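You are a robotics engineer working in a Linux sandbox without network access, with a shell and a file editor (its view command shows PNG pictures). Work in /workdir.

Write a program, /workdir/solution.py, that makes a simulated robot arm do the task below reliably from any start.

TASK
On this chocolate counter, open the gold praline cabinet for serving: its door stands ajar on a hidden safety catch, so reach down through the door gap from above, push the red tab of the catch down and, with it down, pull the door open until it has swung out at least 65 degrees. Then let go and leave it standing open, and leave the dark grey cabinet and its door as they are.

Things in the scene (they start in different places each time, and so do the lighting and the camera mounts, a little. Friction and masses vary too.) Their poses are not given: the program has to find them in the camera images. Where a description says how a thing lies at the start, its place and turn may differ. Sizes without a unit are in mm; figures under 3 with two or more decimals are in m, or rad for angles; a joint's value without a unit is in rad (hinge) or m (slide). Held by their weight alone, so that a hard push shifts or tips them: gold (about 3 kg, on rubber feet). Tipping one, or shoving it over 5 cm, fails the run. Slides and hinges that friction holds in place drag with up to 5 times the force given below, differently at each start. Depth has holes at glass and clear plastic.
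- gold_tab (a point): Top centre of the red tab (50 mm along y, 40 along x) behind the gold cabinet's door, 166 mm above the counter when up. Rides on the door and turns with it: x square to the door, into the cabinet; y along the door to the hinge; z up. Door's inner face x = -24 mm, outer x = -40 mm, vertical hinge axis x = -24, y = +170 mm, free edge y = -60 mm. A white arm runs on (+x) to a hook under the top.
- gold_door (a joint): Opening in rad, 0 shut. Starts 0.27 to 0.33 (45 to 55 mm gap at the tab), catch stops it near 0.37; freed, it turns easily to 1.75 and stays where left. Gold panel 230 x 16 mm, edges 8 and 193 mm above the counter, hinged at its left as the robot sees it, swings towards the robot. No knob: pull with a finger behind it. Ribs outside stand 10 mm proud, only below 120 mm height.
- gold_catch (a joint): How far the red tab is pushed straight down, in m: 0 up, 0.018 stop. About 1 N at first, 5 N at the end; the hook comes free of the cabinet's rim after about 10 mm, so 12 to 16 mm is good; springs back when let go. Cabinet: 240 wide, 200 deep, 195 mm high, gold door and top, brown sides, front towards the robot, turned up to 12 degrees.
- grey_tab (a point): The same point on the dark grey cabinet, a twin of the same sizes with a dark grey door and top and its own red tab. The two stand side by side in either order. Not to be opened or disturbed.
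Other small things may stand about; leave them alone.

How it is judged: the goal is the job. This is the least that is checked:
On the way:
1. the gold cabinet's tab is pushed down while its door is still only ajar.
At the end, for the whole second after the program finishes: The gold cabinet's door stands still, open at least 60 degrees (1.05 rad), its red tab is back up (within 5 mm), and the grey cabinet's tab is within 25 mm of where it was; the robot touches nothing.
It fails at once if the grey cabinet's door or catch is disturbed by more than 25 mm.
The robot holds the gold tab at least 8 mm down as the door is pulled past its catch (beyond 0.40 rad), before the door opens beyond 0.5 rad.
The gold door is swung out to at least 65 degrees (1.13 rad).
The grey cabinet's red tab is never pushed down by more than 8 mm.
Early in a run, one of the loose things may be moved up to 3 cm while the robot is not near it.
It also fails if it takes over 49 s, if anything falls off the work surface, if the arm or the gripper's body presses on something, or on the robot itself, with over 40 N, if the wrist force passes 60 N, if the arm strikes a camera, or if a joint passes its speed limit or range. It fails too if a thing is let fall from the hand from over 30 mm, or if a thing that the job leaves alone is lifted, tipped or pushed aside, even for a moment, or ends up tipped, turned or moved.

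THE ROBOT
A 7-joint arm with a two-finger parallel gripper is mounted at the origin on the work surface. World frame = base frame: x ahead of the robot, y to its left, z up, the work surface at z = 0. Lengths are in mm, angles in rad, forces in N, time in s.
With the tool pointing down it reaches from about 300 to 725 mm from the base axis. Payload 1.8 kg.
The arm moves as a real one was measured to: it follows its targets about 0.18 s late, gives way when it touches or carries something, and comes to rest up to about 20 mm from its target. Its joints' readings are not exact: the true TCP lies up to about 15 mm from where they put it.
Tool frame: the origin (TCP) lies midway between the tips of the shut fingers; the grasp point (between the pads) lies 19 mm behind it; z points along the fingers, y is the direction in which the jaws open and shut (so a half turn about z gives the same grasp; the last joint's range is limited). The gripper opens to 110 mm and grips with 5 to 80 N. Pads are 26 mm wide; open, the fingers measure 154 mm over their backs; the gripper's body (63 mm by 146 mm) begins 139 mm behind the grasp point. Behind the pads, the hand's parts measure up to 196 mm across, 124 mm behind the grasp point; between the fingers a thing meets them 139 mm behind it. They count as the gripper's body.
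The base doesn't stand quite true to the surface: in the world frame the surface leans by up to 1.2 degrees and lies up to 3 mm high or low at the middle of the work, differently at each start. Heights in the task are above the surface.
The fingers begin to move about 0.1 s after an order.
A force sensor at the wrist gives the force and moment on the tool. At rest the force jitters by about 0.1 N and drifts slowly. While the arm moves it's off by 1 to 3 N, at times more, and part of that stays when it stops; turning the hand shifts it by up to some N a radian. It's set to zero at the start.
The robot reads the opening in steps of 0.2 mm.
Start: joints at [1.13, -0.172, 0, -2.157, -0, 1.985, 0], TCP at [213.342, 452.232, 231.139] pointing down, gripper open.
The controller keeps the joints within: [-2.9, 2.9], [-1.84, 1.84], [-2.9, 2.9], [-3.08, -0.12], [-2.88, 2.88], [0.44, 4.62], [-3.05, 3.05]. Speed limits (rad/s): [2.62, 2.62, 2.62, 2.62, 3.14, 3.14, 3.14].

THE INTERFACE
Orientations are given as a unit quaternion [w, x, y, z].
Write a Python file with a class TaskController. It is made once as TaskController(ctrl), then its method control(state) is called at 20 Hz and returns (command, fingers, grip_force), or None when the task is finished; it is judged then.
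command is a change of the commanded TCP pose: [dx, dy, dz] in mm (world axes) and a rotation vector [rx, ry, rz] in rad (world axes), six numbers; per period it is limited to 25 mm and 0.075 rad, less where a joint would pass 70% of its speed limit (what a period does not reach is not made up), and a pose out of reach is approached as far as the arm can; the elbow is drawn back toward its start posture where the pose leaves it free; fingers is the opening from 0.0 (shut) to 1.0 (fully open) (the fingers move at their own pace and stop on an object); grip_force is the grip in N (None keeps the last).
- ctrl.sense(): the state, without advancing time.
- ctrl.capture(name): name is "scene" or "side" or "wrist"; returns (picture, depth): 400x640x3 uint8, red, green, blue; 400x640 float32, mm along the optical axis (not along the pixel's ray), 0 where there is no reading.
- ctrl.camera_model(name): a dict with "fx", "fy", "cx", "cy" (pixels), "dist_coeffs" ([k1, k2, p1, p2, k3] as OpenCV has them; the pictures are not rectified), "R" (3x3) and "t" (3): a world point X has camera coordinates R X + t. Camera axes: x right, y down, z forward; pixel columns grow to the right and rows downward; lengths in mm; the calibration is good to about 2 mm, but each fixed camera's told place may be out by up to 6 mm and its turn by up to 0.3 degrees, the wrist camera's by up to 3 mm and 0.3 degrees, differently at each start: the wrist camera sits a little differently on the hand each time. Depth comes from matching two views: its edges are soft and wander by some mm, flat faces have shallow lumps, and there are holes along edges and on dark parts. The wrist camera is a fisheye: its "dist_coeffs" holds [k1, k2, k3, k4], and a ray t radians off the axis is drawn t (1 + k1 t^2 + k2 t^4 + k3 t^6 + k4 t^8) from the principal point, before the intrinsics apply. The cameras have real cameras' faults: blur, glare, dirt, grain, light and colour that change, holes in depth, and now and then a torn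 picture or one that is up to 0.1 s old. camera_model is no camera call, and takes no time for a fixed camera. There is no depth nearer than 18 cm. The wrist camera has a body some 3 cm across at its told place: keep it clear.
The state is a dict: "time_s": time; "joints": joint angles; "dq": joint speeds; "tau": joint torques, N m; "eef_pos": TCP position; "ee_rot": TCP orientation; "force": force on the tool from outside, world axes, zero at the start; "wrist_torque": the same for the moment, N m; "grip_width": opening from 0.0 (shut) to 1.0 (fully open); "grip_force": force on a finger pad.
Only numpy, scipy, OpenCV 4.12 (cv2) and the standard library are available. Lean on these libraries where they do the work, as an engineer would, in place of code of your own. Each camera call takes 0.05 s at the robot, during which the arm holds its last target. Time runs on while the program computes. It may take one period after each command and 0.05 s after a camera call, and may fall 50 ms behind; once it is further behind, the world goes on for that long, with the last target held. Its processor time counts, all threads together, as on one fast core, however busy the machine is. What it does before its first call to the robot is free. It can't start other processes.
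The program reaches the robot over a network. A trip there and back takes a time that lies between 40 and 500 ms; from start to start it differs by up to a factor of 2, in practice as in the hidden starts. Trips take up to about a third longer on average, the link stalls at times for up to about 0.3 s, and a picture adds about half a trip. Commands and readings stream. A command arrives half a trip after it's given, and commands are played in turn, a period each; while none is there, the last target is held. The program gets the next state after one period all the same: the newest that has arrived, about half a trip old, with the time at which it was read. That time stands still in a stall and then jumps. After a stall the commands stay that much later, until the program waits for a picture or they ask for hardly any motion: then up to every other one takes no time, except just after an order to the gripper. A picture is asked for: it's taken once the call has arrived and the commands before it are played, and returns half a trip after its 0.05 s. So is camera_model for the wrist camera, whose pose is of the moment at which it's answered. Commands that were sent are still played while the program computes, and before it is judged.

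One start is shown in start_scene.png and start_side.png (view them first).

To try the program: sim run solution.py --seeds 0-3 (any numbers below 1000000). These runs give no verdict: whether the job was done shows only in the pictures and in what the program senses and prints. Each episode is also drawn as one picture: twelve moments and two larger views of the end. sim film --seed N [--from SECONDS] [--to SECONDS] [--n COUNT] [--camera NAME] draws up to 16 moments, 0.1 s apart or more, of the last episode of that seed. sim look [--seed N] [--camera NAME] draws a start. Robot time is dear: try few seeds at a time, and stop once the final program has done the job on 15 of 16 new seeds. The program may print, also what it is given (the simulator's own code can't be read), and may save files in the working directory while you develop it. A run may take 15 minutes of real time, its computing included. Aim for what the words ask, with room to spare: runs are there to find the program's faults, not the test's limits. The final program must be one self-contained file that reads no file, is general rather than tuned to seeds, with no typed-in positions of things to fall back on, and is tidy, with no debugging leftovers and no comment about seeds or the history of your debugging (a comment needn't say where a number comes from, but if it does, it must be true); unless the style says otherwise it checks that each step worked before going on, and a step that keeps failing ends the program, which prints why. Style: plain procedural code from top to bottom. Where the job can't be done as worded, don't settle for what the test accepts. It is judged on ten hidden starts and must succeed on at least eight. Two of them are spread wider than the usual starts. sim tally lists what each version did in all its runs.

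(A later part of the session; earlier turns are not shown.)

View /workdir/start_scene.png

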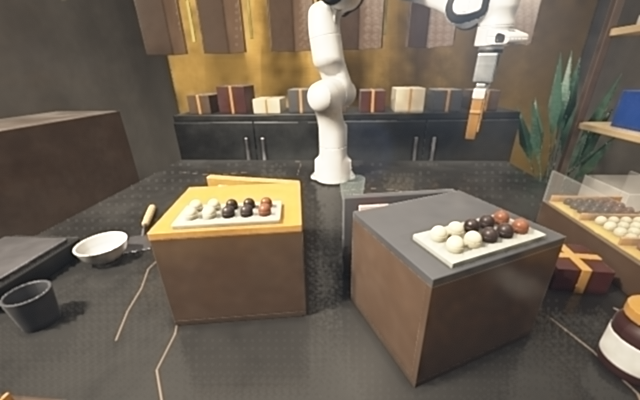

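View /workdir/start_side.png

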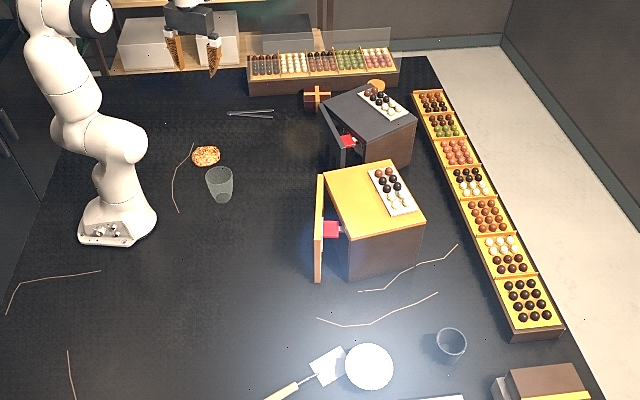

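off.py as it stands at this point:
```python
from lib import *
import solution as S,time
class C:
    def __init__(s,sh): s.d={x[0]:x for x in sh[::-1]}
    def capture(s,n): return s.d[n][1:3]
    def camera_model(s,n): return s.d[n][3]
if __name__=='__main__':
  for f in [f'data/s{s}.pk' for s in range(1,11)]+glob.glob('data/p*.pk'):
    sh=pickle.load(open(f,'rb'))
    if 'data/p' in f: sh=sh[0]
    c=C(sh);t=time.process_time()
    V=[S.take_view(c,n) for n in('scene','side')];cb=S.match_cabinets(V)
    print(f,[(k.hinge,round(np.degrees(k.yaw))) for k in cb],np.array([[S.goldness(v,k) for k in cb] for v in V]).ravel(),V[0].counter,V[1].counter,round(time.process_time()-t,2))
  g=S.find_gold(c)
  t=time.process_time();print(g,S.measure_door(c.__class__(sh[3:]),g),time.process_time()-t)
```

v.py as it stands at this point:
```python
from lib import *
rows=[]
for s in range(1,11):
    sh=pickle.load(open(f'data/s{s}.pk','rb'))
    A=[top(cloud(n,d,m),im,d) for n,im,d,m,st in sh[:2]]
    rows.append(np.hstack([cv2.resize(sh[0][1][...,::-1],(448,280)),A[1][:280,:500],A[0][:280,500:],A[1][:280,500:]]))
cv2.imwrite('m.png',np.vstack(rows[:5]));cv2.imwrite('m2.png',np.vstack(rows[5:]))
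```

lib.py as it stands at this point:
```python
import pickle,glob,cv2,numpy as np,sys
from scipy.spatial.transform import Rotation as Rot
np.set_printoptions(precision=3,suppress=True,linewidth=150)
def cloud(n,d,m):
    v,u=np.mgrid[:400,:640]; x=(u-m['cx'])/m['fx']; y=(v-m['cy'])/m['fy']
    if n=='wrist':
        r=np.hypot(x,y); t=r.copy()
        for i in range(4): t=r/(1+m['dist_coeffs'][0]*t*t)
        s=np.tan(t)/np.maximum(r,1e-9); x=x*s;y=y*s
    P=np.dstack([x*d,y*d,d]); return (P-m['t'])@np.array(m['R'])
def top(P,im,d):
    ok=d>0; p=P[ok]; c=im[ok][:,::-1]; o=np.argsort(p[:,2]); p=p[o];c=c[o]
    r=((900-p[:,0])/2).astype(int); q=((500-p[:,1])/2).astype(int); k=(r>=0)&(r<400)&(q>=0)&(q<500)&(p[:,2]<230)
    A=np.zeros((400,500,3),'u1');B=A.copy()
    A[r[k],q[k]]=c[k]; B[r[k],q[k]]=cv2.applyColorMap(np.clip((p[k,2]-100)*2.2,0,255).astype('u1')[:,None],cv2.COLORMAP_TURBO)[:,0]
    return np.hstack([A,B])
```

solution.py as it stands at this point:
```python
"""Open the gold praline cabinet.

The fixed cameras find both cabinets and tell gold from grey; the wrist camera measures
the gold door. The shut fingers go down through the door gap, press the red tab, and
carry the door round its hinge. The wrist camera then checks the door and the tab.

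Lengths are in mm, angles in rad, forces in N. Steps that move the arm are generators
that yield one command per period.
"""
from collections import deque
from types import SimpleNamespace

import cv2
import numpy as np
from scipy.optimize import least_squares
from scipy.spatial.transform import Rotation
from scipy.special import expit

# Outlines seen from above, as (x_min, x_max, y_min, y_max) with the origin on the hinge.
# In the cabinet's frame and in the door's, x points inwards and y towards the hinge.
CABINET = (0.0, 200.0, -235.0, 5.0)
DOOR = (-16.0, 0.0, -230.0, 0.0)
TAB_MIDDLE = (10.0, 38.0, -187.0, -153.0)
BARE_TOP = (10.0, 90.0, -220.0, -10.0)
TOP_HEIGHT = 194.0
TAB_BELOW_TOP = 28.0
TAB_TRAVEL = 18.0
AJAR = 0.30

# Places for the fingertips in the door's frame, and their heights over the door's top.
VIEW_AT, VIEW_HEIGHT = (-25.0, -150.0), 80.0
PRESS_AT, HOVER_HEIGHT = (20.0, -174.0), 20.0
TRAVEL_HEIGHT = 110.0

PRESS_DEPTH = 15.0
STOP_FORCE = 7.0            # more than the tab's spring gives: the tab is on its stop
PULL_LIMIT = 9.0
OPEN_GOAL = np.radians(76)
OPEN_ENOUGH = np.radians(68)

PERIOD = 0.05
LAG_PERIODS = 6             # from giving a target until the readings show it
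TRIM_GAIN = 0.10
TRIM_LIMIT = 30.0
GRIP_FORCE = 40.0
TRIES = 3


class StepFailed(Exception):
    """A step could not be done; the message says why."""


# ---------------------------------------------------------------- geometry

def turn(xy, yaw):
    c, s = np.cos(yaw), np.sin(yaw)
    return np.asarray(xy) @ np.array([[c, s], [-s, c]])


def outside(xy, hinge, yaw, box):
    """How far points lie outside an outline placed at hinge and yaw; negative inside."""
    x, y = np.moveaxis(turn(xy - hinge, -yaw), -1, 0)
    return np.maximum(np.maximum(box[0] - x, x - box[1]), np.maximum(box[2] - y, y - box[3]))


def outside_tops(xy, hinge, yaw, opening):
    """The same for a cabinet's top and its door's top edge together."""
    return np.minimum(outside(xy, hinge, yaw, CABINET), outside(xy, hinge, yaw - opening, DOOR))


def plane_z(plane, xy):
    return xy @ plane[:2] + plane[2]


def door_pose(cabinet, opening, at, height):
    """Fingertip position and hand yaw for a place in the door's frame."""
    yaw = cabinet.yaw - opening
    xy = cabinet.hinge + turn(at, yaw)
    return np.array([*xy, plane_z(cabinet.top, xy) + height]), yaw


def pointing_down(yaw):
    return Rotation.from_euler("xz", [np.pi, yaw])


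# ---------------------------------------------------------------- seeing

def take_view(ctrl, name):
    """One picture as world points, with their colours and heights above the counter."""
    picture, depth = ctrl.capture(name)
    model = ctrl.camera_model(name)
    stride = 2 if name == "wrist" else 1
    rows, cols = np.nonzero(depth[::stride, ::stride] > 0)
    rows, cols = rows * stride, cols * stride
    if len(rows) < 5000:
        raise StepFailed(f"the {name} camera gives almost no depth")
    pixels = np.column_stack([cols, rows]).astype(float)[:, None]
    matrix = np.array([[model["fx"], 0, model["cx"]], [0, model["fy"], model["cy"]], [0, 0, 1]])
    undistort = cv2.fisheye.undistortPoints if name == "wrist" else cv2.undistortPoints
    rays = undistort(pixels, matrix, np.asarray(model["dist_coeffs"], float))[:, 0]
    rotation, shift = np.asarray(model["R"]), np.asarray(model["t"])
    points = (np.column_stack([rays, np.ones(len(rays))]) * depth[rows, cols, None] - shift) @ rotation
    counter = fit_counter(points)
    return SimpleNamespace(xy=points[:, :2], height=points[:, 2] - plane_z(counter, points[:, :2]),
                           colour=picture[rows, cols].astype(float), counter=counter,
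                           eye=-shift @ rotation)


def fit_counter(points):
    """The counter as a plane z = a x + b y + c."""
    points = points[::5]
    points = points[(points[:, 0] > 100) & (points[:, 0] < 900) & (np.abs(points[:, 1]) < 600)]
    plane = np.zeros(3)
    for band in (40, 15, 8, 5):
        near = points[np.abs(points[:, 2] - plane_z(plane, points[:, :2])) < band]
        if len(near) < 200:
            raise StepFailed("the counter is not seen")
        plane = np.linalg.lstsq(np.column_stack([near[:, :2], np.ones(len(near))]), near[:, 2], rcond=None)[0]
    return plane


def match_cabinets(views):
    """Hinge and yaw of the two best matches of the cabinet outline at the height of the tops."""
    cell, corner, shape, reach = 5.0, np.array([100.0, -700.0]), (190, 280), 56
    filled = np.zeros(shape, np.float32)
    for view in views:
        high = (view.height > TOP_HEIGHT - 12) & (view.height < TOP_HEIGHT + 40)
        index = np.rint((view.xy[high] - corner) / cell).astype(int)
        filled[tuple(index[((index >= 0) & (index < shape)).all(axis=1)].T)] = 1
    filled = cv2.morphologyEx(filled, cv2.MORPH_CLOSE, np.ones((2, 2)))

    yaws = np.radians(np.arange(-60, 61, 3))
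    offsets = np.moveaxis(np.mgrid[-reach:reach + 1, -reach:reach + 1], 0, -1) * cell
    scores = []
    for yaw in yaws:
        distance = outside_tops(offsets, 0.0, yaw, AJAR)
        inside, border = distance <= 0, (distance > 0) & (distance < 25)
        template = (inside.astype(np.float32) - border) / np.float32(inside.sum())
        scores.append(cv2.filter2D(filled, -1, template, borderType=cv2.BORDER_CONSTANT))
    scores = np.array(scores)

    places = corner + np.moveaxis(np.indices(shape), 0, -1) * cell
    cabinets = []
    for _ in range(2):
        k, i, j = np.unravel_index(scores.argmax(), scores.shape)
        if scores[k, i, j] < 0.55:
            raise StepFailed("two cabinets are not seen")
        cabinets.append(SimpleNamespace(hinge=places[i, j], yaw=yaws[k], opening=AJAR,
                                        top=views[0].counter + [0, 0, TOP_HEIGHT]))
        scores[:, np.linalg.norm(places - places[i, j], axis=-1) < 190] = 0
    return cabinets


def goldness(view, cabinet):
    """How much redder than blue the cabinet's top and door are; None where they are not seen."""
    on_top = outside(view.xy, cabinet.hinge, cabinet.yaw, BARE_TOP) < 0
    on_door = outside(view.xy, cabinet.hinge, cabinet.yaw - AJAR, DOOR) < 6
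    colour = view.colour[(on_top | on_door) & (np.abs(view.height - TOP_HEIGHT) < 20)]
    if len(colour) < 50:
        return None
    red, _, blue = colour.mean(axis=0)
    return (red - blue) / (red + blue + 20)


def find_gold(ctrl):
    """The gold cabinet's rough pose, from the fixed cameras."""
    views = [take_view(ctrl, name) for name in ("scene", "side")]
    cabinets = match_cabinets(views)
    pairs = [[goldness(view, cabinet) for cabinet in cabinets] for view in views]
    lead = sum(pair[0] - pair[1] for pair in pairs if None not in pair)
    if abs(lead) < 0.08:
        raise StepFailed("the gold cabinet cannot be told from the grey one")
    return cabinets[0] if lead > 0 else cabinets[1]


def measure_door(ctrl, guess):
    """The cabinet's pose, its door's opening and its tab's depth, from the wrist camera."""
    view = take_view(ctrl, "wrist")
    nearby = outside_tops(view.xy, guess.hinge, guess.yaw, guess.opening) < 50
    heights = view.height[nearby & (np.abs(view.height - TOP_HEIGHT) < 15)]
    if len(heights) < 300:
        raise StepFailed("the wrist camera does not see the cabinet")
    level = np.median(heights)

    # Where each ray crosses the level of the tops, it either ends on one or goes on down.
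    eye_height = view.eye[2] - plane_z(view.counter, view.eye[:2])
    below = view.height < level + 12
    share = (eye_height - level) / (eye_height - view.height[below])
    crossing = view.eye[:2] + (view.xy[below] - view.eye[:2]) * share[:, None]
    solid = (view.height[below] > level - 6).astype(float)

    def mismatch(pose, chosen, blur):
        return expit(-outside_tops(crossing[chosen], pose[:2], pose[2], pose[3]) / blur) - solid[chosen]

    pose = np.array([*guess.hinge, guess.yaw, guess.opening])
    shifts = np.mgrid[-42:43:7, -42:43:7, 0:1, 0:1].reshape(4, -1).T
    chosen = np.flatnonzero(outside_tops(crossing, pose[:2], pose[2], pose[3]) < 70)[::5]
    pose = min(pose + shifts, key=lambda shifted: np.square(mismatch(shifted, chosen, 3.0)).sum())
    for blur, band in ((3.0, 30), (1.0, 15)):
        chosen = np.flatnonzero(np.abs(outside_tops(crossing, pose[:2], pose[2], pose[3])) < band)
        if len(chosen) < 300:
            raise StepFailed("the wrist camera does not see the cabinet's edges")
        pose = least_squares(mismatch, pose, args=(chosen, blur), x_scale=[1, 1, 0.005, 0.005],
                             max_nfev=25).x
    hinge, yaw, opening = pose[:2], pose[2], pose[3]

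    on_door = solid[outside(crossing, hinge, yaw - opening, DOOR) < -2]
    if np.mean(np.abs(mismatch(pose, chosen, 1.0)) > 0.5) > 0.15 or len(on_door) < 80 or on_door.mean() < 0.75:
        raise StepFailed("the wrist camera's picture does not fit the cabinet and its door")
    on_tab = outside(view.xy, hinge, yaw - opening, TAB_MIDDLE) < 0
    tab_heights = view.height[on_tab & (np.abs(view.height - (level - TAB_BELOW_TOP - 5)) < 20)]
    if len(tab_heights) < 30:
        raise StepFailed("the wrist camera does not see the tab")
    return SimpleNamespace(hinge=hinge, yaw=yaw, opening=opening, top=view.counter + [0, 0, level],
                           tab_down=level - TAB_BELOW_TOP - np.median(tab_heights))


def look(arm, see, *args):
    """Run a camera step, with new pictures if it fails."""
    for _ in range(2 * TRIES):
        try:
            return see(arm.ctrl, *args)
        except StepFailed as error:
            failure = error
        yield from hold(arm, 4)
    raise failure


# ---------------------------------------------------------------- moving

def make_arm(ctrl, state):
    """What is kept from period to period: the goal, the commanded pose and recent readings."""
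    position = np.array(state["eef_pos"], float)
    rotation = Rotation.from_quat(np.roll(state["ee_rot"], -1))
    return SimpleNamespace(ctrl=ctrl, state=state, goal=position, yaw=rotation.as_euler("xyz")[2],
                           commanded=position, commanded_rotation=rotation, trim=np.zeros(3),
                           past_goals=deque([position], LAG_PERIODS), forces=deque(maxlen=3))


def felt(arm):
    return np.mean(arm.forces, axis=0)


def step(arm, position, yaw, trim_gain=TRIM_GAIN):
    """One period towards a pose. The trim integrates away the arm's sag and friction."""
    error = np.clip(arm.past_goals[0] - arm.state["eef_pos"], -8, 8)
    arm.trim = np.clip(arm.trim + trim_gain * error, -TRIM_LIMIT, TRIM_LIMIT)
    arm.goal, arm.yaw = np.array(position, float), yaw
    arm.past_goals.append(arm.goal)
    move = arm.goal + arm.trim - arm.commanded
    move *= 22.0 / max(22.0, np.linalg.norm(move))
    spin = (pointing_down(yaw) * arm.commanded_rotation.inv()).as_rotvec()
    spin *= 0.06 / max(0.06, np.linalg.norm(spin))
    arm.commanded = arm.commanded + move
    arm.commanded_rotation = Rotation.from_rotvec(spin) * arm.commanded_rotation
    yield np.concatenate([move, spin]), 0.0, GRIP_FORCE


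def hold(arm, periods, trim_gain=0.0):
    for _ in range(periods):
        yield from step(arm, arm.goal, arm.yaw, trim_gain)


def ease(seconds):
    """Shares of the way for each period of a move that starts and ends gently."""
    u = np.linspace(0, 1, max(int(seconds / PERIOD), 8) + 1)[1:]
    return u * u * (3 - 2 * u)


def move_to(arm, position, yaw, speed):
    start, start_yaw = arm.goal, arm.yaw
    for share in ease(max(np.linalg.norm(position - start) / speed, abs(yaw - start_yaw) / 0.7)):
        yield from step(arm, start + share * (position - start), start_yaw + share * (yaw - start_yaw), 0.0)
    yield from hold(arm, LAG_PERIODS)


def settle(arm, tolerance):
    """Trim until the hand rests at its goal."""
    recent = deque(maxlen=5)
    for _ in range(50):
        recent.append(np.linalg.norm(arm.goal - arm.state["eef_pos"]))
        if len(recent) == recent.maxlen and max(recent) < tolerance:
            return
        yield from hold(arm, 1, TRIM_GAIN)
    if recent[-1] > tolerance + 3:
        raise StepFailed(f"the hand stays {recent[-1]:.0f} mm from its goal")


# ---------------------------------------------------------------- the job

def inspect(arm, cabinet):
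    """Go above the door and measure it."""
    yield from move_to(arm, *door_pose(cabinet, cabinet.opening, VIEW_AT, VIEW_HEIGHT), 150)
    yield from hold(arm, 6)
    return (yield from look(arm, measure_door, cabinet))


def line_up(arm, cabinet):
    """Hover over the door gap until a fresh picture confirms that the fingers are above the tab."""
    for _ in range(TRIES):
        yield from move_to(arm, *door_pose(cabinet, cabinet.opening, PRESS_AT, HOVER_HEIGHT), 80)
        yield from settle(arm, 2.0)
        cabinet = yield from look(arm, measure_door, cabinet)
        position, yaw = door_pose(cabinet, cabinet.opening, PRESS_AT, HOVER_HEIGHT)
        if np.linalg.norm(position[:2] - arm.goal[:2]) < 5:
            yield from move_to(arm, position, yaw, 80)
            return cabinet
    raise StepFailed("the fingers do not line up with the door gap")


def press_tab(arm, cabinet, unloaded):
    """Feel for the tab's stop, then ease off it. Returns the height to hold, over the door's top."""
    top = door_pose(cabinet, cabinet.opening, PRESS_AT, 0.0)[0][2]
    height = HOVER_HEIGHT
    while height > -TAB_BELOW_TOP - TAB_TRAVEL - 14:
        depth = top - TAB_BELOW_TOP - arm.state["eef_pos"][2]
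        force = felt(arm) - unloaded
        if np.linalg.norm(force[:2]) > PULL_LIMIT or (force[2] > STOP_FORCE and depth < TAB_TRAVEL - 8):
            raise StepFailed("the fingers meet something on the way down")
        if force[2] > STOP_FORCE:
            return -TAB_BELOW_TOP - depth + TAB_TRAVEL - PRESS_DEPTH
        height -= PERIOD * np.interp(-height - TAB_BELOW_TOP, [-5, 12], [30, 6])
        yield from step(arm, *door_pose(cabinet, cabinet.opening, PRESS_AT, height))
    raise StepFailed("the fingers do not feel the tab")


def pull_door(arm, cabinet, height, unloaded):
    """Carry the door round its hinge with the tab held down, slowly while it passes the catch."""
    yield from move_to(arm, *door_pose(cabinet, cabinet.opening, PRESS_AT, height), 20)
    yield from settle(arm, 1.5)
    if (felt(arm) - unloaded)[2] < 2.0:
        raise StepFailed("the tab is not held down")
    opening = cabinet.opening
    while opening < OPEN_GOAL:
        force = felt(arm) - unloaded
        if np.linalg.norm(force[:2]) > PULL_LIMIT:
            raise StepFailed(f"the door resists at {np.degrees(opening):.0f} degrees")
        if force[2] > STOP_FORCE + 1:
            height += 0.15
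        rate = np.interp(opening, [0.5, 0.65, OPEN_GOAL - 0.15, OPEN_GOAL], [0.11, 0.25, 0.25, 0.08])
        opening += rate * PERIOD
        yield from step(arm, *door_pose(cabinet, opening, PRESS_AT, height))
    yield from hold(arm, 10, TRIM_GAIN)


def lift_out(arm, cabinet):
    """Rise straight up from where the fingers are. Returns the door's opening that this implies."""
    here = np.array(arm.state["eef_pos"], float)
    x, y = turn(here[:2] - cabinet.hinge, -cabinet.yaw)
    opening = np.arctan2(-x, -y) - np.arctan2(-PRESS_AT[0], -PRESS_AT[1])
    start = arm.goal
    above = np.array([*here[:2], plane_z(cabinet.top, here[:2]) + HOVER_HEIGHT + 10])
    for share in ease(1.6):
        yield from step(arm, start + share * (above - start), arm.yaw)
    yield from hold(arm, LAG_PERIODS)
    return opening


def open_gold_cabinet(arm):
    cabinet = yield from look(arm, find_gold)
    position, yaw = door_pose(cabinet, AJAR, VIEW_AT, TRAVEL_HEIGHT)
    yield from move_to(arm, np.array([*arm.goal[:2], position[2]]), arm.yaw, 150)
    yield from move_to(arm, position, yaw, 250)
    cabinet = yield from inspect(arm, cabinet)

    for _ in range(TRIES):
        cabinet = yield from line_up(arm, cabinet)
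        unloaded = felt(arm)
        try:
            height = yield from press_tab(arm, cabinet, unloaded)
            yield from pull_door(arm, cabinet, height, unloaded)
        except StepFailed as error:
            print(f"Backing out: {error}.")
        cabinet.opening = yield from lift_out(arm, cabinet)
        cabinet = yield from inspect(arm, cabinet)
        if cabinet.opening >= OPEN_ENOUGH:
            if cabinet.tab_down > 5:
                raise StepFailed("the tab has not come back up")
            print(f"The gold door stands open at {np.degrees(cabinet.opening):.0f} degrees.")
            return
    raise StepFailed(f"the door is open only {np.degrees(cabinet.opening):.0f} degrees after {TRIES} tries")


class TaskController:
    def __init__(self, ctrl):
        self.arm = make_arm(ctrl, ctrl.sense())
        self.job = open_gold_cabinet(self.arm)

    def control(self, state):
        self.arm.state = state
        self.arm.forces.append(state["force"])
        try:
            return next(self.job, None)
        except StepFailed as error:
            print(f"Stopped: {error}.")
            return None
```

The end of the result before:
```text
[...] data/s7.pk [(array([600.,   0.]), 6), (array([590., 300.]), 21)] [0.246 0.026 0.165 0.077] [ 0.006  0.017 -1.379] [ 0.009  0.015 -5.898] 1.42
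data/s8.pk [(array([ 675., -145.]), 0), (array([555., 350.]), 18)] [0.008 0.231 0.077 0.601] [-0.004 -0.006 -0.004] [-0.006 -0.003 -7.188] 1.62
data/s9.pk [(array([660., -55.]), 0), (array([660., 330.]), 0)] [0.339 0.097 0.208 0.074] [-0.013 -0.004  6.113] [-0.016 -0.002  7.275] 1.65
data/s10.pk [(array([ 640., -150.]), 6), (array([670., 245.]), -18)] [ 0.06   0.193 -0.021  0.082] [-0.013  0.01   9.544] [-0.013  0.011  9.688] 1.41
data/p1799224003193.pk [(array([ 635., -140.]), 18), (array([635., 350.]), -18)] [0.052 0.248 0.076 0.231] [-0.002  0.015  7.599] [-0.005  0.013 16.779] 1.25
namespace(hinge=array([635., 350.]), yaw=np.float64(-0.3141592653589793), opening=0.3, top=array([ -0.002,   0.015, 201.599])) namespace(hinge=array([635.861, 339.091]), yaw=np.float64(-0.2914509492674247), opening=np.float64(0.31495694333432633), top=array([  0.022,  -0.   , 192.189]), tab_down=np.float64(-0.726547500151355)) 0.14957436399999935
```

```bash
cd /workdir; cat > v.py <<'E'
from off import *
rows=[]
for s in range(1,11):
    sh=pickle.load(open(f'data/s{s}.pk','rb'));c=C(sh)
    V=[S.take_view(c,n) for n in('scene','side')];cb=sorted(S.match_cabinets(V),key=lambda k:k.hinge[1])
    if s in(2,6,8,10): cb=cb[::-1]
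    for v in V:
        o=[]
        for k in cb:
            t=(S.outside(v.xy,k.hinge,k.yaw,S.BARE_TOP)<0)&(abs(v.height-194)<20)
            d=(S.outside(v.xy,k.hinge,k.yaw-.3,S.DOOR)<8)&(abs(v.height-130)<80)
            e=(abs(S.outside(v.xy,k.hinge,k.yaw,S.CABINET))<12)&(abs(v.height-190)<8)
            o+=[v.colour[m].mean(0).astype(int) for m in(t,d,e)]
        print(s,*o[:3],'|',*o[3:])
    rows.append(np.hstack([sh[0][1][120:360,40:],sh[1][1][60:300,240:540]])[...,::-1])
cv2.imwrite('m.png',np.hstack([np.vstack(rows[:5]),np.vstack(rows[5:])]))
E
python3 v.py
```

View /workdir/m.png

```text
1 [238 189 105] [163 124  80] [168 130  82] | [227 221 200] [99 92 82] [130 125 116]
1 [255 255 196] [192 165 123] [236 225 170] | [245 226 209] [145 112  97] [202 186 169]
2 [246 200 105] [177 128  72] [175 131  73] | [129 122 107] [78 70 61] [93 83 70]
2 [255 255 255] [148 101  58] [204 188 166] | [251 244 233] [145 135 128] [190 180 171]
3 [253 228 129] [234 187 102] [243 206 116] | [173 156 140] [127 109  96] [156 134 116]
3 [255 255 203] [163 124  66] [226 210 157] | [254 235 192] [135 110  86] [187 172 151]
4 [254 254 240] [191 171 144] [186 158 123] | [212 203 188] [130 120 110] [145 134 120]
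4 [255 253  99] [200 121  47] [233 205  85] | [139 106  76] [92 55 33] [123  89  64]
5 [253 234 135] [183 145  86] [208 175 104] | [217 209 187] [131 121 105] [126 116 101]
5 [255 255 211] [195 149 108] [242 232 179] | [255 255 254] [134 104  88] [202 196 191]
6 [254 249 222] [210 193 180] [204 189 179] | [197 187 173] [130 124 116] [129 123 122]
6 [255 224  87] [145  90  38] [203 162  70] | [170 150 136] [104  74  60] [152 131 116]
7 [225 179 131] [194 153 118] [210 169 131] | [112 109 106] [93 90 88] [96 91 89]
7 [255 255 181] [195 153 103] [231 215 149] | [199 190 172] [140 113  98] [163 141 125]
8 [254 247 164] [186 147  88] [201 172 107] | [254 254 254] [146 136 130] [146 137 128]
8 [165 103  31] [119  71  28] [134  82  27] | [50 45 42] [35 27 24] [44 38 35]
9 [254 231 122] [190 151  85] [198 160  88] | [190 178 156] [123 108  91] [139 127 110]
9 [255 255 162] [188 155 111] [230 218 144] | [212 195 182] [135 118 112] [181 164 154]
10 [254 243 176] [178 146  95] [177 151 107] | [151 147 133] [101  94  84] [102  97  87]
10 [255 253 213] [184 178 187] [236 234 215] | [150 152 157] [134 128 136] [136 137 143]
```

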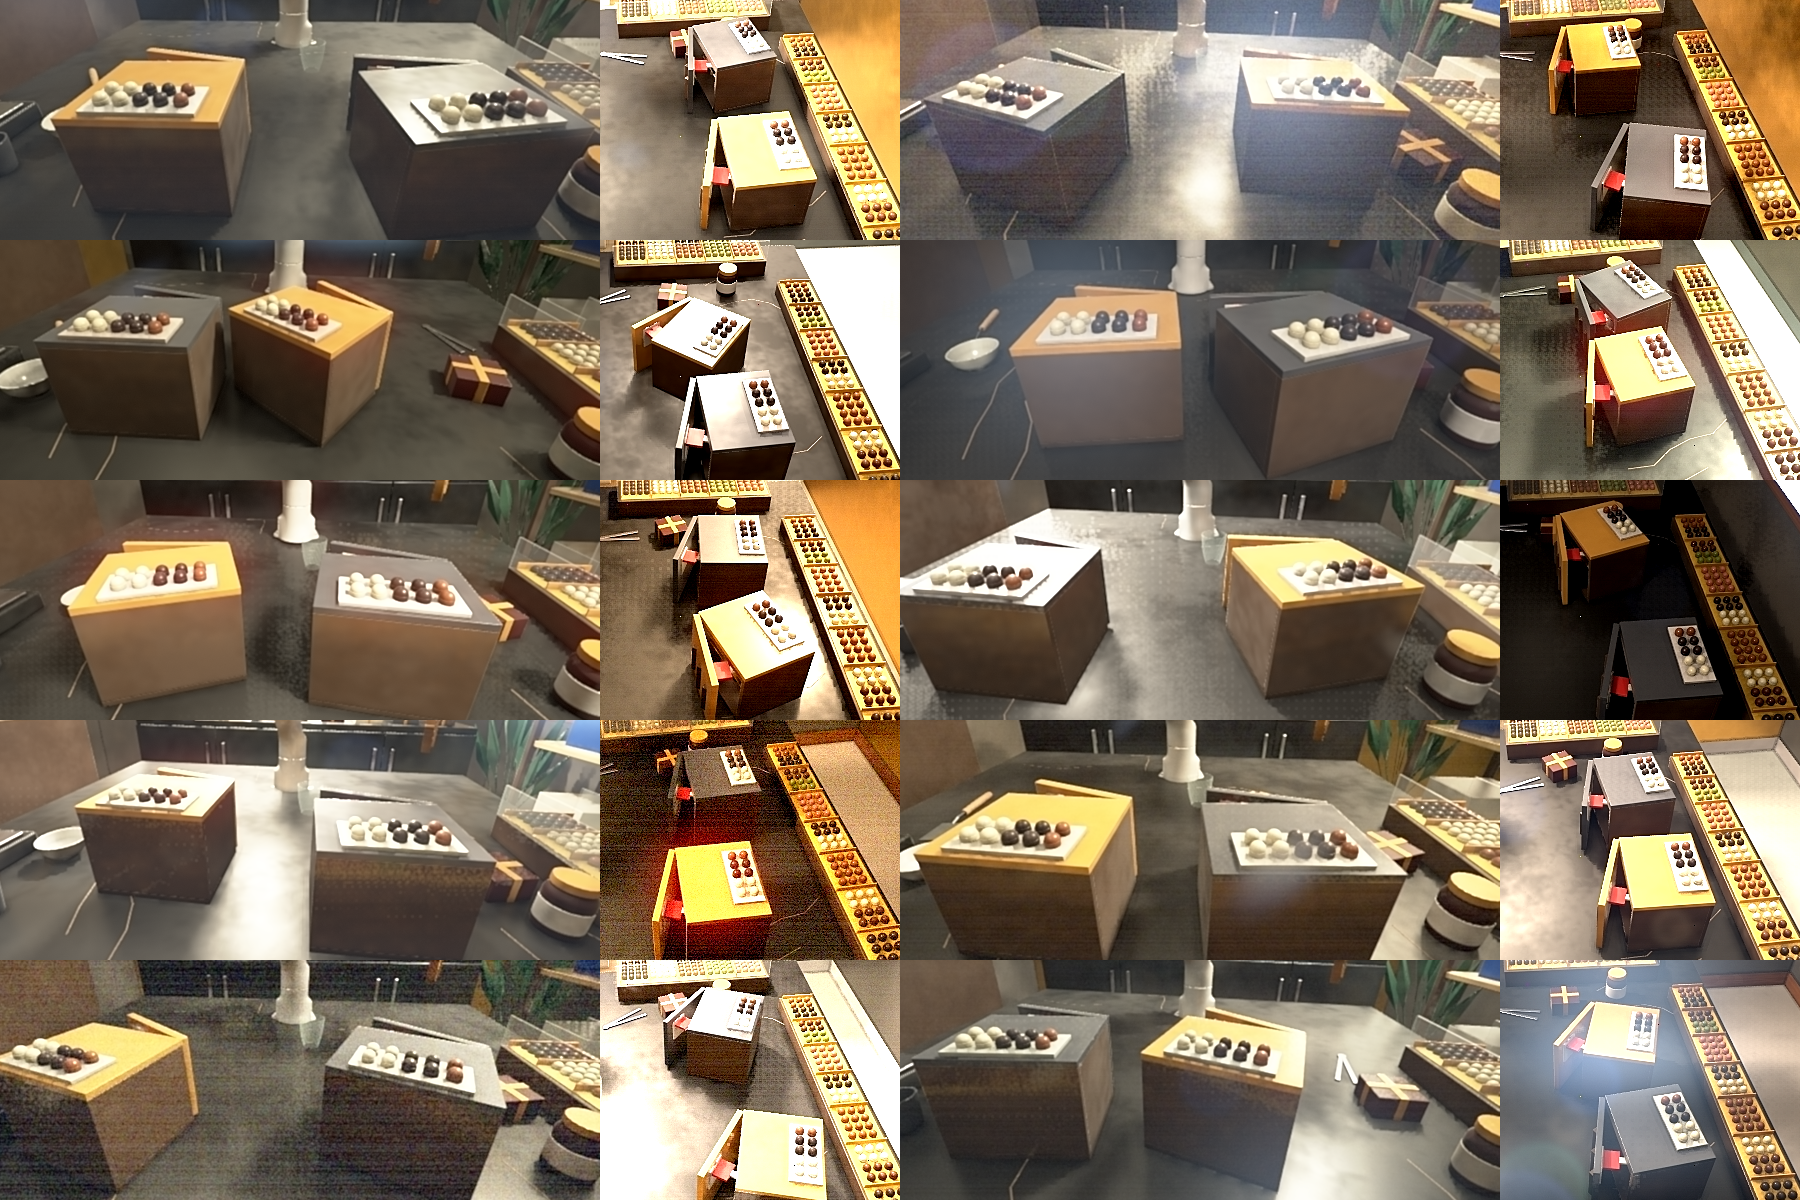

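```bash
cd /workdir; python3 - <<'E'
s=open('solution.py').read()
a=s.index('def goldness'); b=s.index('def find_gold')
s=s[:a]+'''def goldness(view, cabinet):
    """How yellow the top, its rim and the door are where glare spares them; None if not seen."""
    on_tops = outside_tops(view.xy, cabinet.hinge, cabinet.yaw, AJAR) < 12
    colour = view.colour[on_tops & (view.height > TOP_HEIGHT - 15) & (view.height < TOP_HEIGHT + 6)]
    if len(colour) < 100:
        return None
    return np.percentile(colour[:, :2].min(axis=1) - colour[:, 2], 90)


'''+s[b:]
s=s.replace("abs(lead) < 0.08","abs(lead) < 20").replace("BARE_TOP = (10.0, 90.0, -220.0, -10.0)\n","")
s=s.replace("colour=picture[rows, cols]","colour=cv2.blur(picture, (2, 2))[rows, cols]")
s=s.replace('''    return SimpleNamespace(hinge=hinge, yaw=yaw, opening=opening, top=view.counter + [0, 0, level],
''','''
    # The slope stays the fixed cameras': the one seen from the wrist includes the hand's own tilt.
    tab_xy = hinge + turn(PRESS_AT, yaw - opening)
    rise = plane_z(view.counter, tab_xy) + level - plane_z(guess.top, tab_xy)
    return SimpleNamespace(hinge=hinge, yaw=yaw, opening=opening, top=guess.top + [0, 0, rise],
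''')
s=s.replace("top=views[0].counter + [0, 0, TOP_HEIGHT]","top=counter + [0, 0, TOP_HEIGHT]").replace("    cabinets = []\n","    counter = np.mean([view.counter for view in views], axis=0)\n    cabinets = []\n")
open('solution.py','w').write(s)
E
OMP_NUM_THREADS=1 OPENBLAS_NUM_THREADS=1 python3 off.py
cat > dbg_tail.py <<'E'

import pickle as _pk, time as _t
_L=dict(log=[],shots=[],ev=[])
np.set_printoptions(precision=2,suppress=True,linewidth=150)
class _C:
    def __init__(s,c): s.c=c
    def sense(s): return s.c.sense()
    def capture(s,n): s.l=s.c.capture(n); return s.l
    def camera_model(s,n):
        m=s.c.camera_model(n); _L['shots'].append((n,*s.l,m,_A[0].state)); return m
_A=[]
def _wrapf(name):
    f=globals()[name]
    def g(*a):
        try: r=f(*a)
        except StepFailed as e:
            print(name,'FAIL',e); _L['ev'].append((name,_A[0].state['time_s'],a[1:],None,len(_L['shots'])-1)); raise
        _L['ev'].append((name,_A[0].state['time_s'],a[1:],SimpleNamespace(**vars(r)),len(_L['shots'])-1))
        print(f"{_A[0].state['time_s']:.1f} {name} hinge {r.hinge} yaw {np.degrees(r.yaw):.1f} open {np.degrees(r.opening):.1f} top {plane_z(r.top,r.hinge):.1f} tab {getattr(r,'tab_down',0):.1f}")
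        return r
    globals()[name]=g
def _wrapg(name):
    f=globals()[name]
    def g(*a):
        t=a[0].state['time_s']; n=len(_L['log'])
        try: r=yield from f(*a)
        finally:
            _L['ev'].append((name,t,n,len(_L['log']),a[1:]))
        F=np.array([l[0]['force'] for l in _L['log'][n:]])-(a[-1] if name!='lift_out' else 0)
        print(f"{t:.1f} {name} -> {r} Fxy max {np.linalg.norm(F[:,:2],axis=1).max():.1f} Fz {F[:,2].min():.1f}..{F[:,2].max():.1f} q7 {a[0].state['joints'][6]:.2f}")
        return r
    globals()[name]=g
for _n in('find_gold','measure_door'): _wrapf(_n)
for _n in('press_tab','pull_door','lift_out'): _wrapg(_n)
_T=TaskController
class TaskController(_T):
    def __init__(s,c): super().__init__(_C(c)); _A[:]=[s.arm]
    def control(s,st):
        r=super().control(st); _L['log'].append((st,s.arm.goal.copy(),s.arm.trim.copy()))
        if r is None: _pk.dump(_L,open(f'data/run_{_t.time_ns()}.pk','wb'))
        return r
E
cat > go.sh <<'E'
cat solution.py dbg_tail.py > dbg.py
for s in "$@"; do sim run dbg.py --seeds $s; mv data/run_*.pk data/r$s.pk; done
E
bash go.sh 0
```

```text
data/s1.pk [(array([660., -55.]), 0), (array([635., 395.]), 12)] [87. 23. 69. 19.] [-0.016  0.001  2.948] [-0.019 -0.002  5.933] 1.88
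data/s2.pk [(array([ 590., -110.]), 3), (array([630., 240.]), -39)] [ 18. 102.  22.  47.] [ 0.     0.017 -1.362] [ 0.009  0.016 -3.039] 1.01
data/s3.pk [(array([620., 330.]), 0), (array([ 595., -110.]), 21)] [ 23. 104.  46.  80.] [  0.019   0.004 -16.441] [  0.02    0.003 -19.875] 0.78
data/s4.pk [(array([ 550., -115.]), 0), (array([640., 320.]), 0)] [ 48.  18. 159.  37.] [-0.016 -0.004 17.66 ] [-0.015 -0.001 12.701] 0.79
data/s5.pk [(array([ 705., -175.]), -18), (array([675., 390.]), -21)] [102.  24.  65.  13.] [-0.001  0.014  4.744] [0.001 0.021 4.998] 0.82
data/s6.pk [(array([690., -90.]), -12), (array([570., 390.]), 0)] [ 18.   41.   16.  143.8] [-0.014  0.005 11.566] [-0.01   0.003  7.556] 0.78
data/s7.pk [(array([600.,   0.]), 6), (array([590., 300.]), 21)] [54.  8. 80. 20.] [ 0.006  0.017 -1.379] [ 0.009  0.015 -5.898] 0.85
data/s8.pk [(array([ 675., -145.]), 0), (array([555., 350.]), 18)] [14. 89.  5. 72.] [-0.004 -0.006 -0.004] [-0.006 -0.003 -7.188] 0.75
data/s9.pk [(array([660., -55.]), 0), (array([660., 330.]), 0)] [112.  25. 104.  14.] [-0.013 -0.004  6.113] [-0.016 -0.002  7.275] 0.75
data/s10.pk [(array([ 640., -150.]), 6), (array([670., 245.]), -18)] [15. 83.  0. 53.] [-0.013  0.01   9.544] [-0.013  0.011  9.688] 0.76
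data/p1799224003193.pk [(array([ 635., -140.]), 18), (array([635., 350.]), -18)] [14. 86. 13. 97.] [-0.002  0.015  7.599] [-0.005  0.013 16.779] 0.81
namespace(hinge=array([635., 350.]), yaw=np.float64(-0.3141592653589793), opening=0.3, top=array([ -0.004,   0.014, 206.189])) namespace(hinge=array([635.861, 339.091]), yaw=np.float64(-0.2914509492674247), opening=np.float64(0.31495694333432633), top=array([ -0.004,   0.014, 203.931]), tab_down=np.float64(-0.726547500151355)) 0.14813225599999846
seed 0: ran (28.24 s, 0.54 s of it while the program computed)
  peaks (forces smoothed over 0.04 s; joint_speed as a share of its limit): {'wrist_N': 8.35, 'joint_speed': 0.35}
  printed:
    0.0 find_gold hinge [635. 350.] yaw -18.0 open 17.2 top 208.8 tab 0.0
    5.1 measure_door hinge [633.96 338.  ] yaw -16.0 open 18.9 top 207.3 tab 0.7
    8.6 measure_door hinge [632.36 340.1 ] yaw -16.0 open 18.0 top 206.8 tab 1.0
    9.6 press_tab -> -44.85604813158517 Fxy max 2.4 Fz -0.3..7.2 q7 0.94
    14.1 pull_door -> None Fxy max 3.7 Fz 3.9..8.3 q7 2.23
    23.5 lift_out -> 1.3619561245477785 Fxy max 4.1 Fz -0.6..5.2 q7 2.23
    26.5 measure_door hinge [633.44 340.8 ] yaw -15.7 open 76.7 top 205.8 tab 0.7
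    The gold door stands open at 77 degrees.
seed 0 drawn, picture: /workdir/pics/film_12_0.png
1 run
```

```bash
cd /workdir; cat > an.py <<'E'
from lib import *
import solution as S
from off import C
def proj(P,m):
    Q=P@np.array(m['R']).T+m['t']; r=np.hypot(Q[:,0],Q[:,1]);t=np.arctan2(r,Q[:,2]);t=t*(1+m['dist_coeffs'][0]*t*t)
    return np.c_[m['cx']+m['fx']*t*Q[:,0]/r,m['cy']+m['fy']*t*Q[:,1]/r]
def plot(series,w=640,h=200):
    im=np.full((h,w,3),255,'u1')
    for (y,lo,hi,c) in series:
        p=np.c_[np.linspace(0,w-1,len(y)),(hi-y)/(hi-lo)*h].astype(np.int32); cv2.polylines(im,[p],False,c)
    return im
rows=[]
for s in sys.argv[1:]:
    L=pickle.load(open(f'data/r{s}.pk','rb')); ims=[]
    for e in L['ev']:
        if e[0]=='measure_door':
            n,im,d,m,st=L['shots'][e[4]]; im=im[...,::-1].copy(); k=e[3]
            if k:
              for box,y,dz in((S.CABINET,k.yaw,0),(S.DOOR,k.yaw-k.opening,0),((4,44,-195,-145),k.yaw-k.opening,-28)):
                c=np.array([[box[0],box[2]],[box[1],box[2]],[box[1],box[3]],[box[0],box[3]],[box[0],box[2]]])
                c=np.vstack([np.linspace(a,b,30) for a,b in zip(c,c[1:])]); xy=k.hinge+S.turn(c,y)
                for p in proj(np.c_[xy,S.plane_z(k.top,xy)+dz],m): cv2.circle(im,tuple(p.astype(int)),1,(255,0,0),-1)
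            ims.append(im)
        if e[0] in('press_tab','pull_door') and len(sys.argv)==2:
            k=e[4][0]; u=e[4][-1]
            for st,g,tr in L['log'][e[2]:e[3]:3 if e[0]=='press_tab' else 5]:
                p=st['eef_pos']; x,y=S.turn(p[:2]-k.hinge,-k.yaw)
                print(e[0],f"{st['time_s']:.2f} depth {S.plane_z(k.top,p[:2])-28-p[2]:.1f} ang {np.degrees(np.arctan2(-x,-y)+.1144):.1f} r {np.hypot(x,y):.1f}",'err',(p-g).round(1),'trim',tr.round(1),'F',(st['force']-u).round(1))
    rows.append(np.hstack((ims+[ims[0]*0]*3)[:3] if len(ims)<=3 else ims[:2]+ims[-1:]))
cv2.imwrite('m.png',np.vstack(rows))
E
python3 an.py 0
```

View /workdir/m.png

View /workdir/pics/film_12_0.png

```text
press_tab 9.57 depth -48.8 ang 18.4 r 175.3 err [-1.2  0.4  2.3] trim [6.8 3.5 3.6] F [-0. -0. -0.]
press_tab 9.72 depth -48.7 ang 18.4 r 175.2 err [-1.1  0.5  6.7] trim [7.1 3.4 3.4] F [-0.2 -0.  -0. ]
press_tab 9.88 depth -47.9 ang 18.3 r 175.1 err [-0.9  0.5 10.4] trim [7.4 3.3 3.2] F [-0.3 -0.2  0.2]
press_tab 10.03 depth -44.8 ang 18.0 r 174.2 err [ 0.6  0.7 11.8] trim [7.4 3.1 2.4] F [-0.   0.6 -0.2]
press_tab 10.18 depth -40.3 ang 17.4 r 173.1 err [ 2.5  1.  11.8] trim [6.8 2.8 1.6] F [-0.2  0.4  0. ]
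press_tab 10.33 depth -35.6 ang 17.0 r 172.0 err [ 4.3  1.3 11.6] trim [5.7 2.4 0.8] F [ 0.2 -0.  -0.1]
press_tab 10.47 depth -30.7 ang 16.8 r 171.5 err [ 5.1  1.5 11.2] trim [4.3 2.  0. ] F [0.3 0.1 0.4]
press_tab 10.62 depth -25.3 ang 16.9 r 172.0 err [ 4.4  1.3 10.3] trim [ 2.9  1.6 -0.4] F [ 0.3 -0.2  0.3]
press_tab 10.78 depth -19.8 ang 17.3 r 172.9 err [3.  1.  9.3] trim [ 1.8  1.3 -0.6] F [-0.6 -0.4  0.3]
press_tab 10.93 depth -14.7 ang 17.6 r 173.8 err [1.7 0.7 8.7] trim [ 1.2  1.  -0.6] F [ 0.1 -0.4 -0.1]
press_tab 11.07 depth -10.2 ang 17.9 r 174.5 err [0.6 0.4 8.6] trim [ 0.9  0.9 -0.5] F [-0.2  0.1 -0.3]
press_tab 11.23 depth -5.8 ang 18.2 r 175.3 err [-0.4  0.   7.7] trim [ 0.9  0.9 -0.4] F [-0.2  0.5  0.1]
press_tab 11.38 depth -2.2 ang 18.3 r 175.8 err [-1.1 -0.2  6.9] trim [ 1.2  0.9 -0.5] F [-0.2 -0.3  0.1]
press_tab 11.53 depth 1.4 ang 18.3 r 175.9 err [-1.2 -0.3  5.5] trim [ 1.5  1.  -0.6] F [-0.5 -0.1  1.3]
press_tab 11.68 depth 2.9 ang 18.3 r 175.9 err [-1.2 -0.2  6. ] trim [ 1.9  1.  -1. ] F [-0.5 -0.1  2. ]
press_tab 11.82 depth 3.7 ang 18.4 r 175.8 err [-1.2 -0.2  6.6] trim [ 2.3  1.1 -1.9] F [-0.7 -0.1  2.3]
press_tab 11.97 depth 5.2 ang 18.3 r 175.8 err [-1.2 -0.1  6.3] trim [ 2.6  1.1 -3. ] F [-0.6 -0.4  2.2]
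press_tab 12.12 depth 7.1 ang 18.3 r 175.7 err [-1.1 -0.1  5.3] trim [ 3.   1.1 -4. ] F [-0.8 -0.3  2.7]
press_tab 12.28 depth 9.0 ang 18.3 r 175.7 err [-1.1 -0.1  4.3] trim [ 3.3  1.2 -4.8] F [-1.2 -0.1  3. ]
press_tab 12.43 depth 10.3 ang 18.2 r 175.7 err [-0.8 -0.1  3.9] trim [ 3.6  1.2 -5.4] F [-1.4 -0.1  3.5]
press_tab 12.58 depth 11.5 ang 18.1 r 175.6 err [-0.5 -0.3  3.6] trim [ 3.8  1.3 -6. ] F [-1.1 -0.2  3.6]
press_tab 12.72 depth 12.5 ang 18.0 r 175.6 err [-0.2 -0.4  3.5] trim [ 3.9  1.4 -6.5] F [-1.3 -0.3  4. ]
press_tab 12.88 depth 13.6 ang 18.0 r 175.5 err [-0.  -0.4  3.3] trim [ 3.9  1.5 -7. ] F [-1.4 -0.4  4.2]
press_tab 13.03 depth 14.6 ang 17.9 r 175.5 err [ 0.1 -0.4  3.2] trim [ 3.9  1.6 -7.4] F [-1.2 -0.9  4.3]
press_tab 13.18 depth 15.6 ang 17.9 r 175.5 err [ 0.1 -0.4  3.1] trim [ 3.9  1.7 -7.8] F [-1.4 -0.5  4.6]
press_tab 13.33 depth 16.6 ang 17.9 r 175.4 err [ 0.1 -0.4  3. ] trim [ 3.8  1.9 -8.2] F [-1.6 -0.8  4.7]
press_tab 13.47 depth 17.5 ang 17.9 r 175.4 err [ 0.1 -0.4  3. ] trim [ 3.8  2.  -8.6] F [-1.8 -0.8  5. ]
press_tab 13.63 depth 18.4 ang 17.9 r 175.4 err [ 0.1 -0.3  3. ] trim [ 3.8  2.1 -8.9] F [-1.6 -0.8  5.1]
press_tab 13.78 depth 19.3 ang 18.0 r 175.4 err [ 0.1 -0.3  3. ] trim [ 3.8  2.2 -9.3] F [-1.5 -0.8  5.5]
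press_tab 13.93 depth 19.8 ang 17.9 r 175.3 err [ 0.2 -0.3  3.4] trim [ 3.7  2.2 -9.7] F [-1.8 -1.1  6.9]
press_tab 14.08 depth 19.8 ang 17.8 r 175.3 err [ 0.6 -0.5  4.3] trim [  3.6   2.4 -10.4] F [-1.9 -1.2  7.2]
pull_door 14.12 depth 19.8 ang 17.8 r 175.3 err [ 0.6 -0.5  3.9] trim [  3.6   2.4 -10.4] F [-1.9 -1.3  7.2]
pull_door 14.38 depth 19.9 ang 17.6 r 175.3 err [ 1.  -0.7 -2. ] trim [  3.6   2.4 -10.4] F [-1.9 -1.6  7.9]
pull_door 14.62 depth 19.9 ang 17.6 r 175.3 err [ 1.  -0.7 -3.1] trim [  3.6   2.4 -10.4] F [-1.9 -1.7  8. ]
pull_door 14.88 depth 19.9 ang 17.6 r 175.3 err [ 1.  -0.7 -3.1] trim [ 3.4  2.5 -9.7] F [-2.  -1.6  8.1]
pull_door 15.13 depth 19.9 ang 17.6 r 175.3 err [ 1.  -0.7 -3.1] trim [ 2.9  2.9 -8.2] F [-1.8 -1.7  7.9]
pull_door 15.38 depth 19.8 ang 17.6 r 175.2 err [ 1.  -0.6 -3. ] trim [ 2.4  3.2 -6.7] F [-1.6 -1.9  7. ]
pull_door 15.63 depth 19.7 ang 17.6 r 175.2 err [ 1.  -0.6 -2.9] trim [ 1.8  3.5 -5.2] F [-1.4 -2.   6.2]
pull_door 15.88 depth 19.7 ang 17.6 r 175.1 err [ 1.  -0.5 -2.8] trim [ 1.3  3.7 -3.8] F [-1.3 -2.3  5.7]
pull_door 16.12 depth 19.4 ang 17.6 r 175.0 err [ 1.1 -0.4 -2.5] trim [ 0.8  3.9 -2.5] F [-1.3 -2.4  5.2]
pull_door 16.38 depth 18.6 ang 17.6 r 174.7 err [ 1.3 -0.2 -1.7] trim [ 0.2  4.1 -1.4] F [-2.2 -2.9  5. ]
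pull_door 16.63 depth 17.8 ang 17.6 r 174.5 err [ 1.4  0.  -1. ] trim [-0.5  4.1 -0.8] F [-1.9 -2.8  4.9]
pull_door 16.88 depth 17.2 ang 17.6 r 174.2 err [ 1.6  0.3 -0.4] trim [-1.3  4.1 -0.5] F [-1.5 -2.7  4.9]
pull_door 17.13 depth 16.8 ang 17.6 r 174.0 err [1.7 0.4 0.1] trim [-2.1  3.9 -0.4] F [-1.7 -2.8  4.9]
pull_door 17.38 depth 16.5 ang 17.6 r 173.9 err [ 3.4 -0.4  0.3] trim [-2.9  3.7 -0.6] F [-1.6 -2.9  4.6]
pull_door 17.63 depth 16.2 ang 17.6 r 173.8 err [ 7.6 -2.5  0.6] trim [-3.9  3.4 -0.8] F [-1.  -2.9  4.3]
pull_door 17.88 depth 15.2 ang 18.2 r 174.0 err [10.1 -4.4  1.5] trim [-6.1  3.9 -1.4] F [ 0.1 -2.1  4.3]
pull_door 18.12 depth 15.1 ang 20.3 r 174.1 err [ 8.5 -3.9  1.6] trim [-8.3  4.5 -2.2] F [ 0.1 -1.6  4.1]
pull_door 18.38 depth 15.1 ang 22.9 r 174.2 err [ 5.7 -2.6  1.7] trim [-9.1  4.4 -3.1] F [ 0.7 -0.7  5. ]
pull_door 18.63 depth 15.4 ang 24.9 r 174.2 err [ 4.6 -2.1  1.4] trim [-9.3  3.9 -3.9] F [ 0.5 -0.5  4. ]
pull_door 18.88 depth 16.0 ang 26.2 r 174.1 err [ 5.3 -2.7  0.8] trim [-9.5  3.5 -4.4] F [ 1.  -0.4  4.7]
pull_door 19.13 depth 16.5 ang 27.7 r 174.1 err [ 5.6 -3.1  0.3] trim [-9.9  3.1 -4.7] F [ 0.6 -0.9  4.7]
pull_door 19.38 depth 16.6 ang 29.3 r 174.1 err [ 6.4 -4.   0.1] trim [-10.4   2.8  -4.8] F [ 0.7 -0.5  4.4]
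pull_door 19.63 depth 16.7 ang 31.2 r 174.1 err [ 7.8 -5.6  0.1] trim [-10.9   2.6  -4.9] F [0.9 0.1 4.7]
pull_door 19.88 depth 16.7 ang 33.5 r 174.1 err [ 9.4 -7.8 -0. ] trim [-11.5   2.4  -5. ] F [ 0.5 -0.8  4.2]
pull_door 20.12 depth 16.7 ang 36.4 r 174.1 err [10.1 -9.7 -0. ] trim [-12.2   2.3  -5.1] F [ 1.3 -0.7  4.7]
pull_door 20.38 depth 16.7 ang 40.2 r 174.1 err [ 9.1 -9.8  0. ] trim [-12.8   2.2  -5.2] F [ 1.6 -0.2  4.6]
pull_door 20.62 depth 16.6 ang 43.9 r 174.1 err [  8.3 -10.2   0.1] trim [-13.2   1.9  -5.3] F [ 1.8 -0.4  4.1]
pull_door 20.88 depth 16.5 ang 47.6 r 174.2 err [  7.3 -10.4   0.2] trim [-13.5   1.5  -5.5] F [ 2.  -0.3  4.4]
pull_door 21.13 depth 16.6 ang 51.1 r 174.2 err [  6.7 -11.    0.1] trim [-13.9   1.1  -5.6] F [2.2 0.5 4.6]
pull_door 21.38 depth 16.6 ang 54.5 r 174.4 err [  6.2 -12.    0.1] trim [-14.3   1.1  -5.8] F [2.  0.  4.7]
pull_door 21.63 depth 16.6 ang 58.2 r 174.7 err [  5.  -12.3   0.1] trim [-14.6   1.1  -5.9] F [2.8 0.1 4.3]
pull_door 21.88 depth 16.6 ang 61.6 r 175.9 err [  3.2 -13.4   0.1] trim [-14.6   1.3  -6. ] F [ 2.7 -0.5  4.6]
pull_door 22.13 depth 16.7 ang 65.0 r 178.6 err [ -0.2 -14.3  -0. ] trim [-13.6   2.   -6.1] F [ 2.6 -0.5  4.5]
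pull_door 22.38 depth 16.7 ang 68.1 r 181.6 err [ -4.  -13.6  -0.1] trim [-12.2   4.9  -6.2] F [ 2.5 -0.   4.4]
pull_door 22.62 depth 16.1 ang 70.1 r 183.1 err [ -6.1 -13.7   0.6] trim [-8.8  7.5 -6.3] F [ 1.9 -1.3  4.3]
pull_door 22.88 depth 15.8 ang 73.1 r 183.0 err [-6.9 -8.9  0.9] trim [-5.2 10.  -7. ] F [ 0.9 -0.6  4.4]
pull_door 23.12 depth 18.4 ang 75.8 r 182.6 err [-7.4 -1.8 -1.5] trim [-1.5 10.6 -6.7] F [-1.6 -1.1  5.3]
pull_door 23.38 depth 19.6 ang 77.7 r 182.4 err [-7.6  4.5 -2.6] trim [ 2.3  9.2 -5.6] F [-2.5 -1.2  5.1]
```

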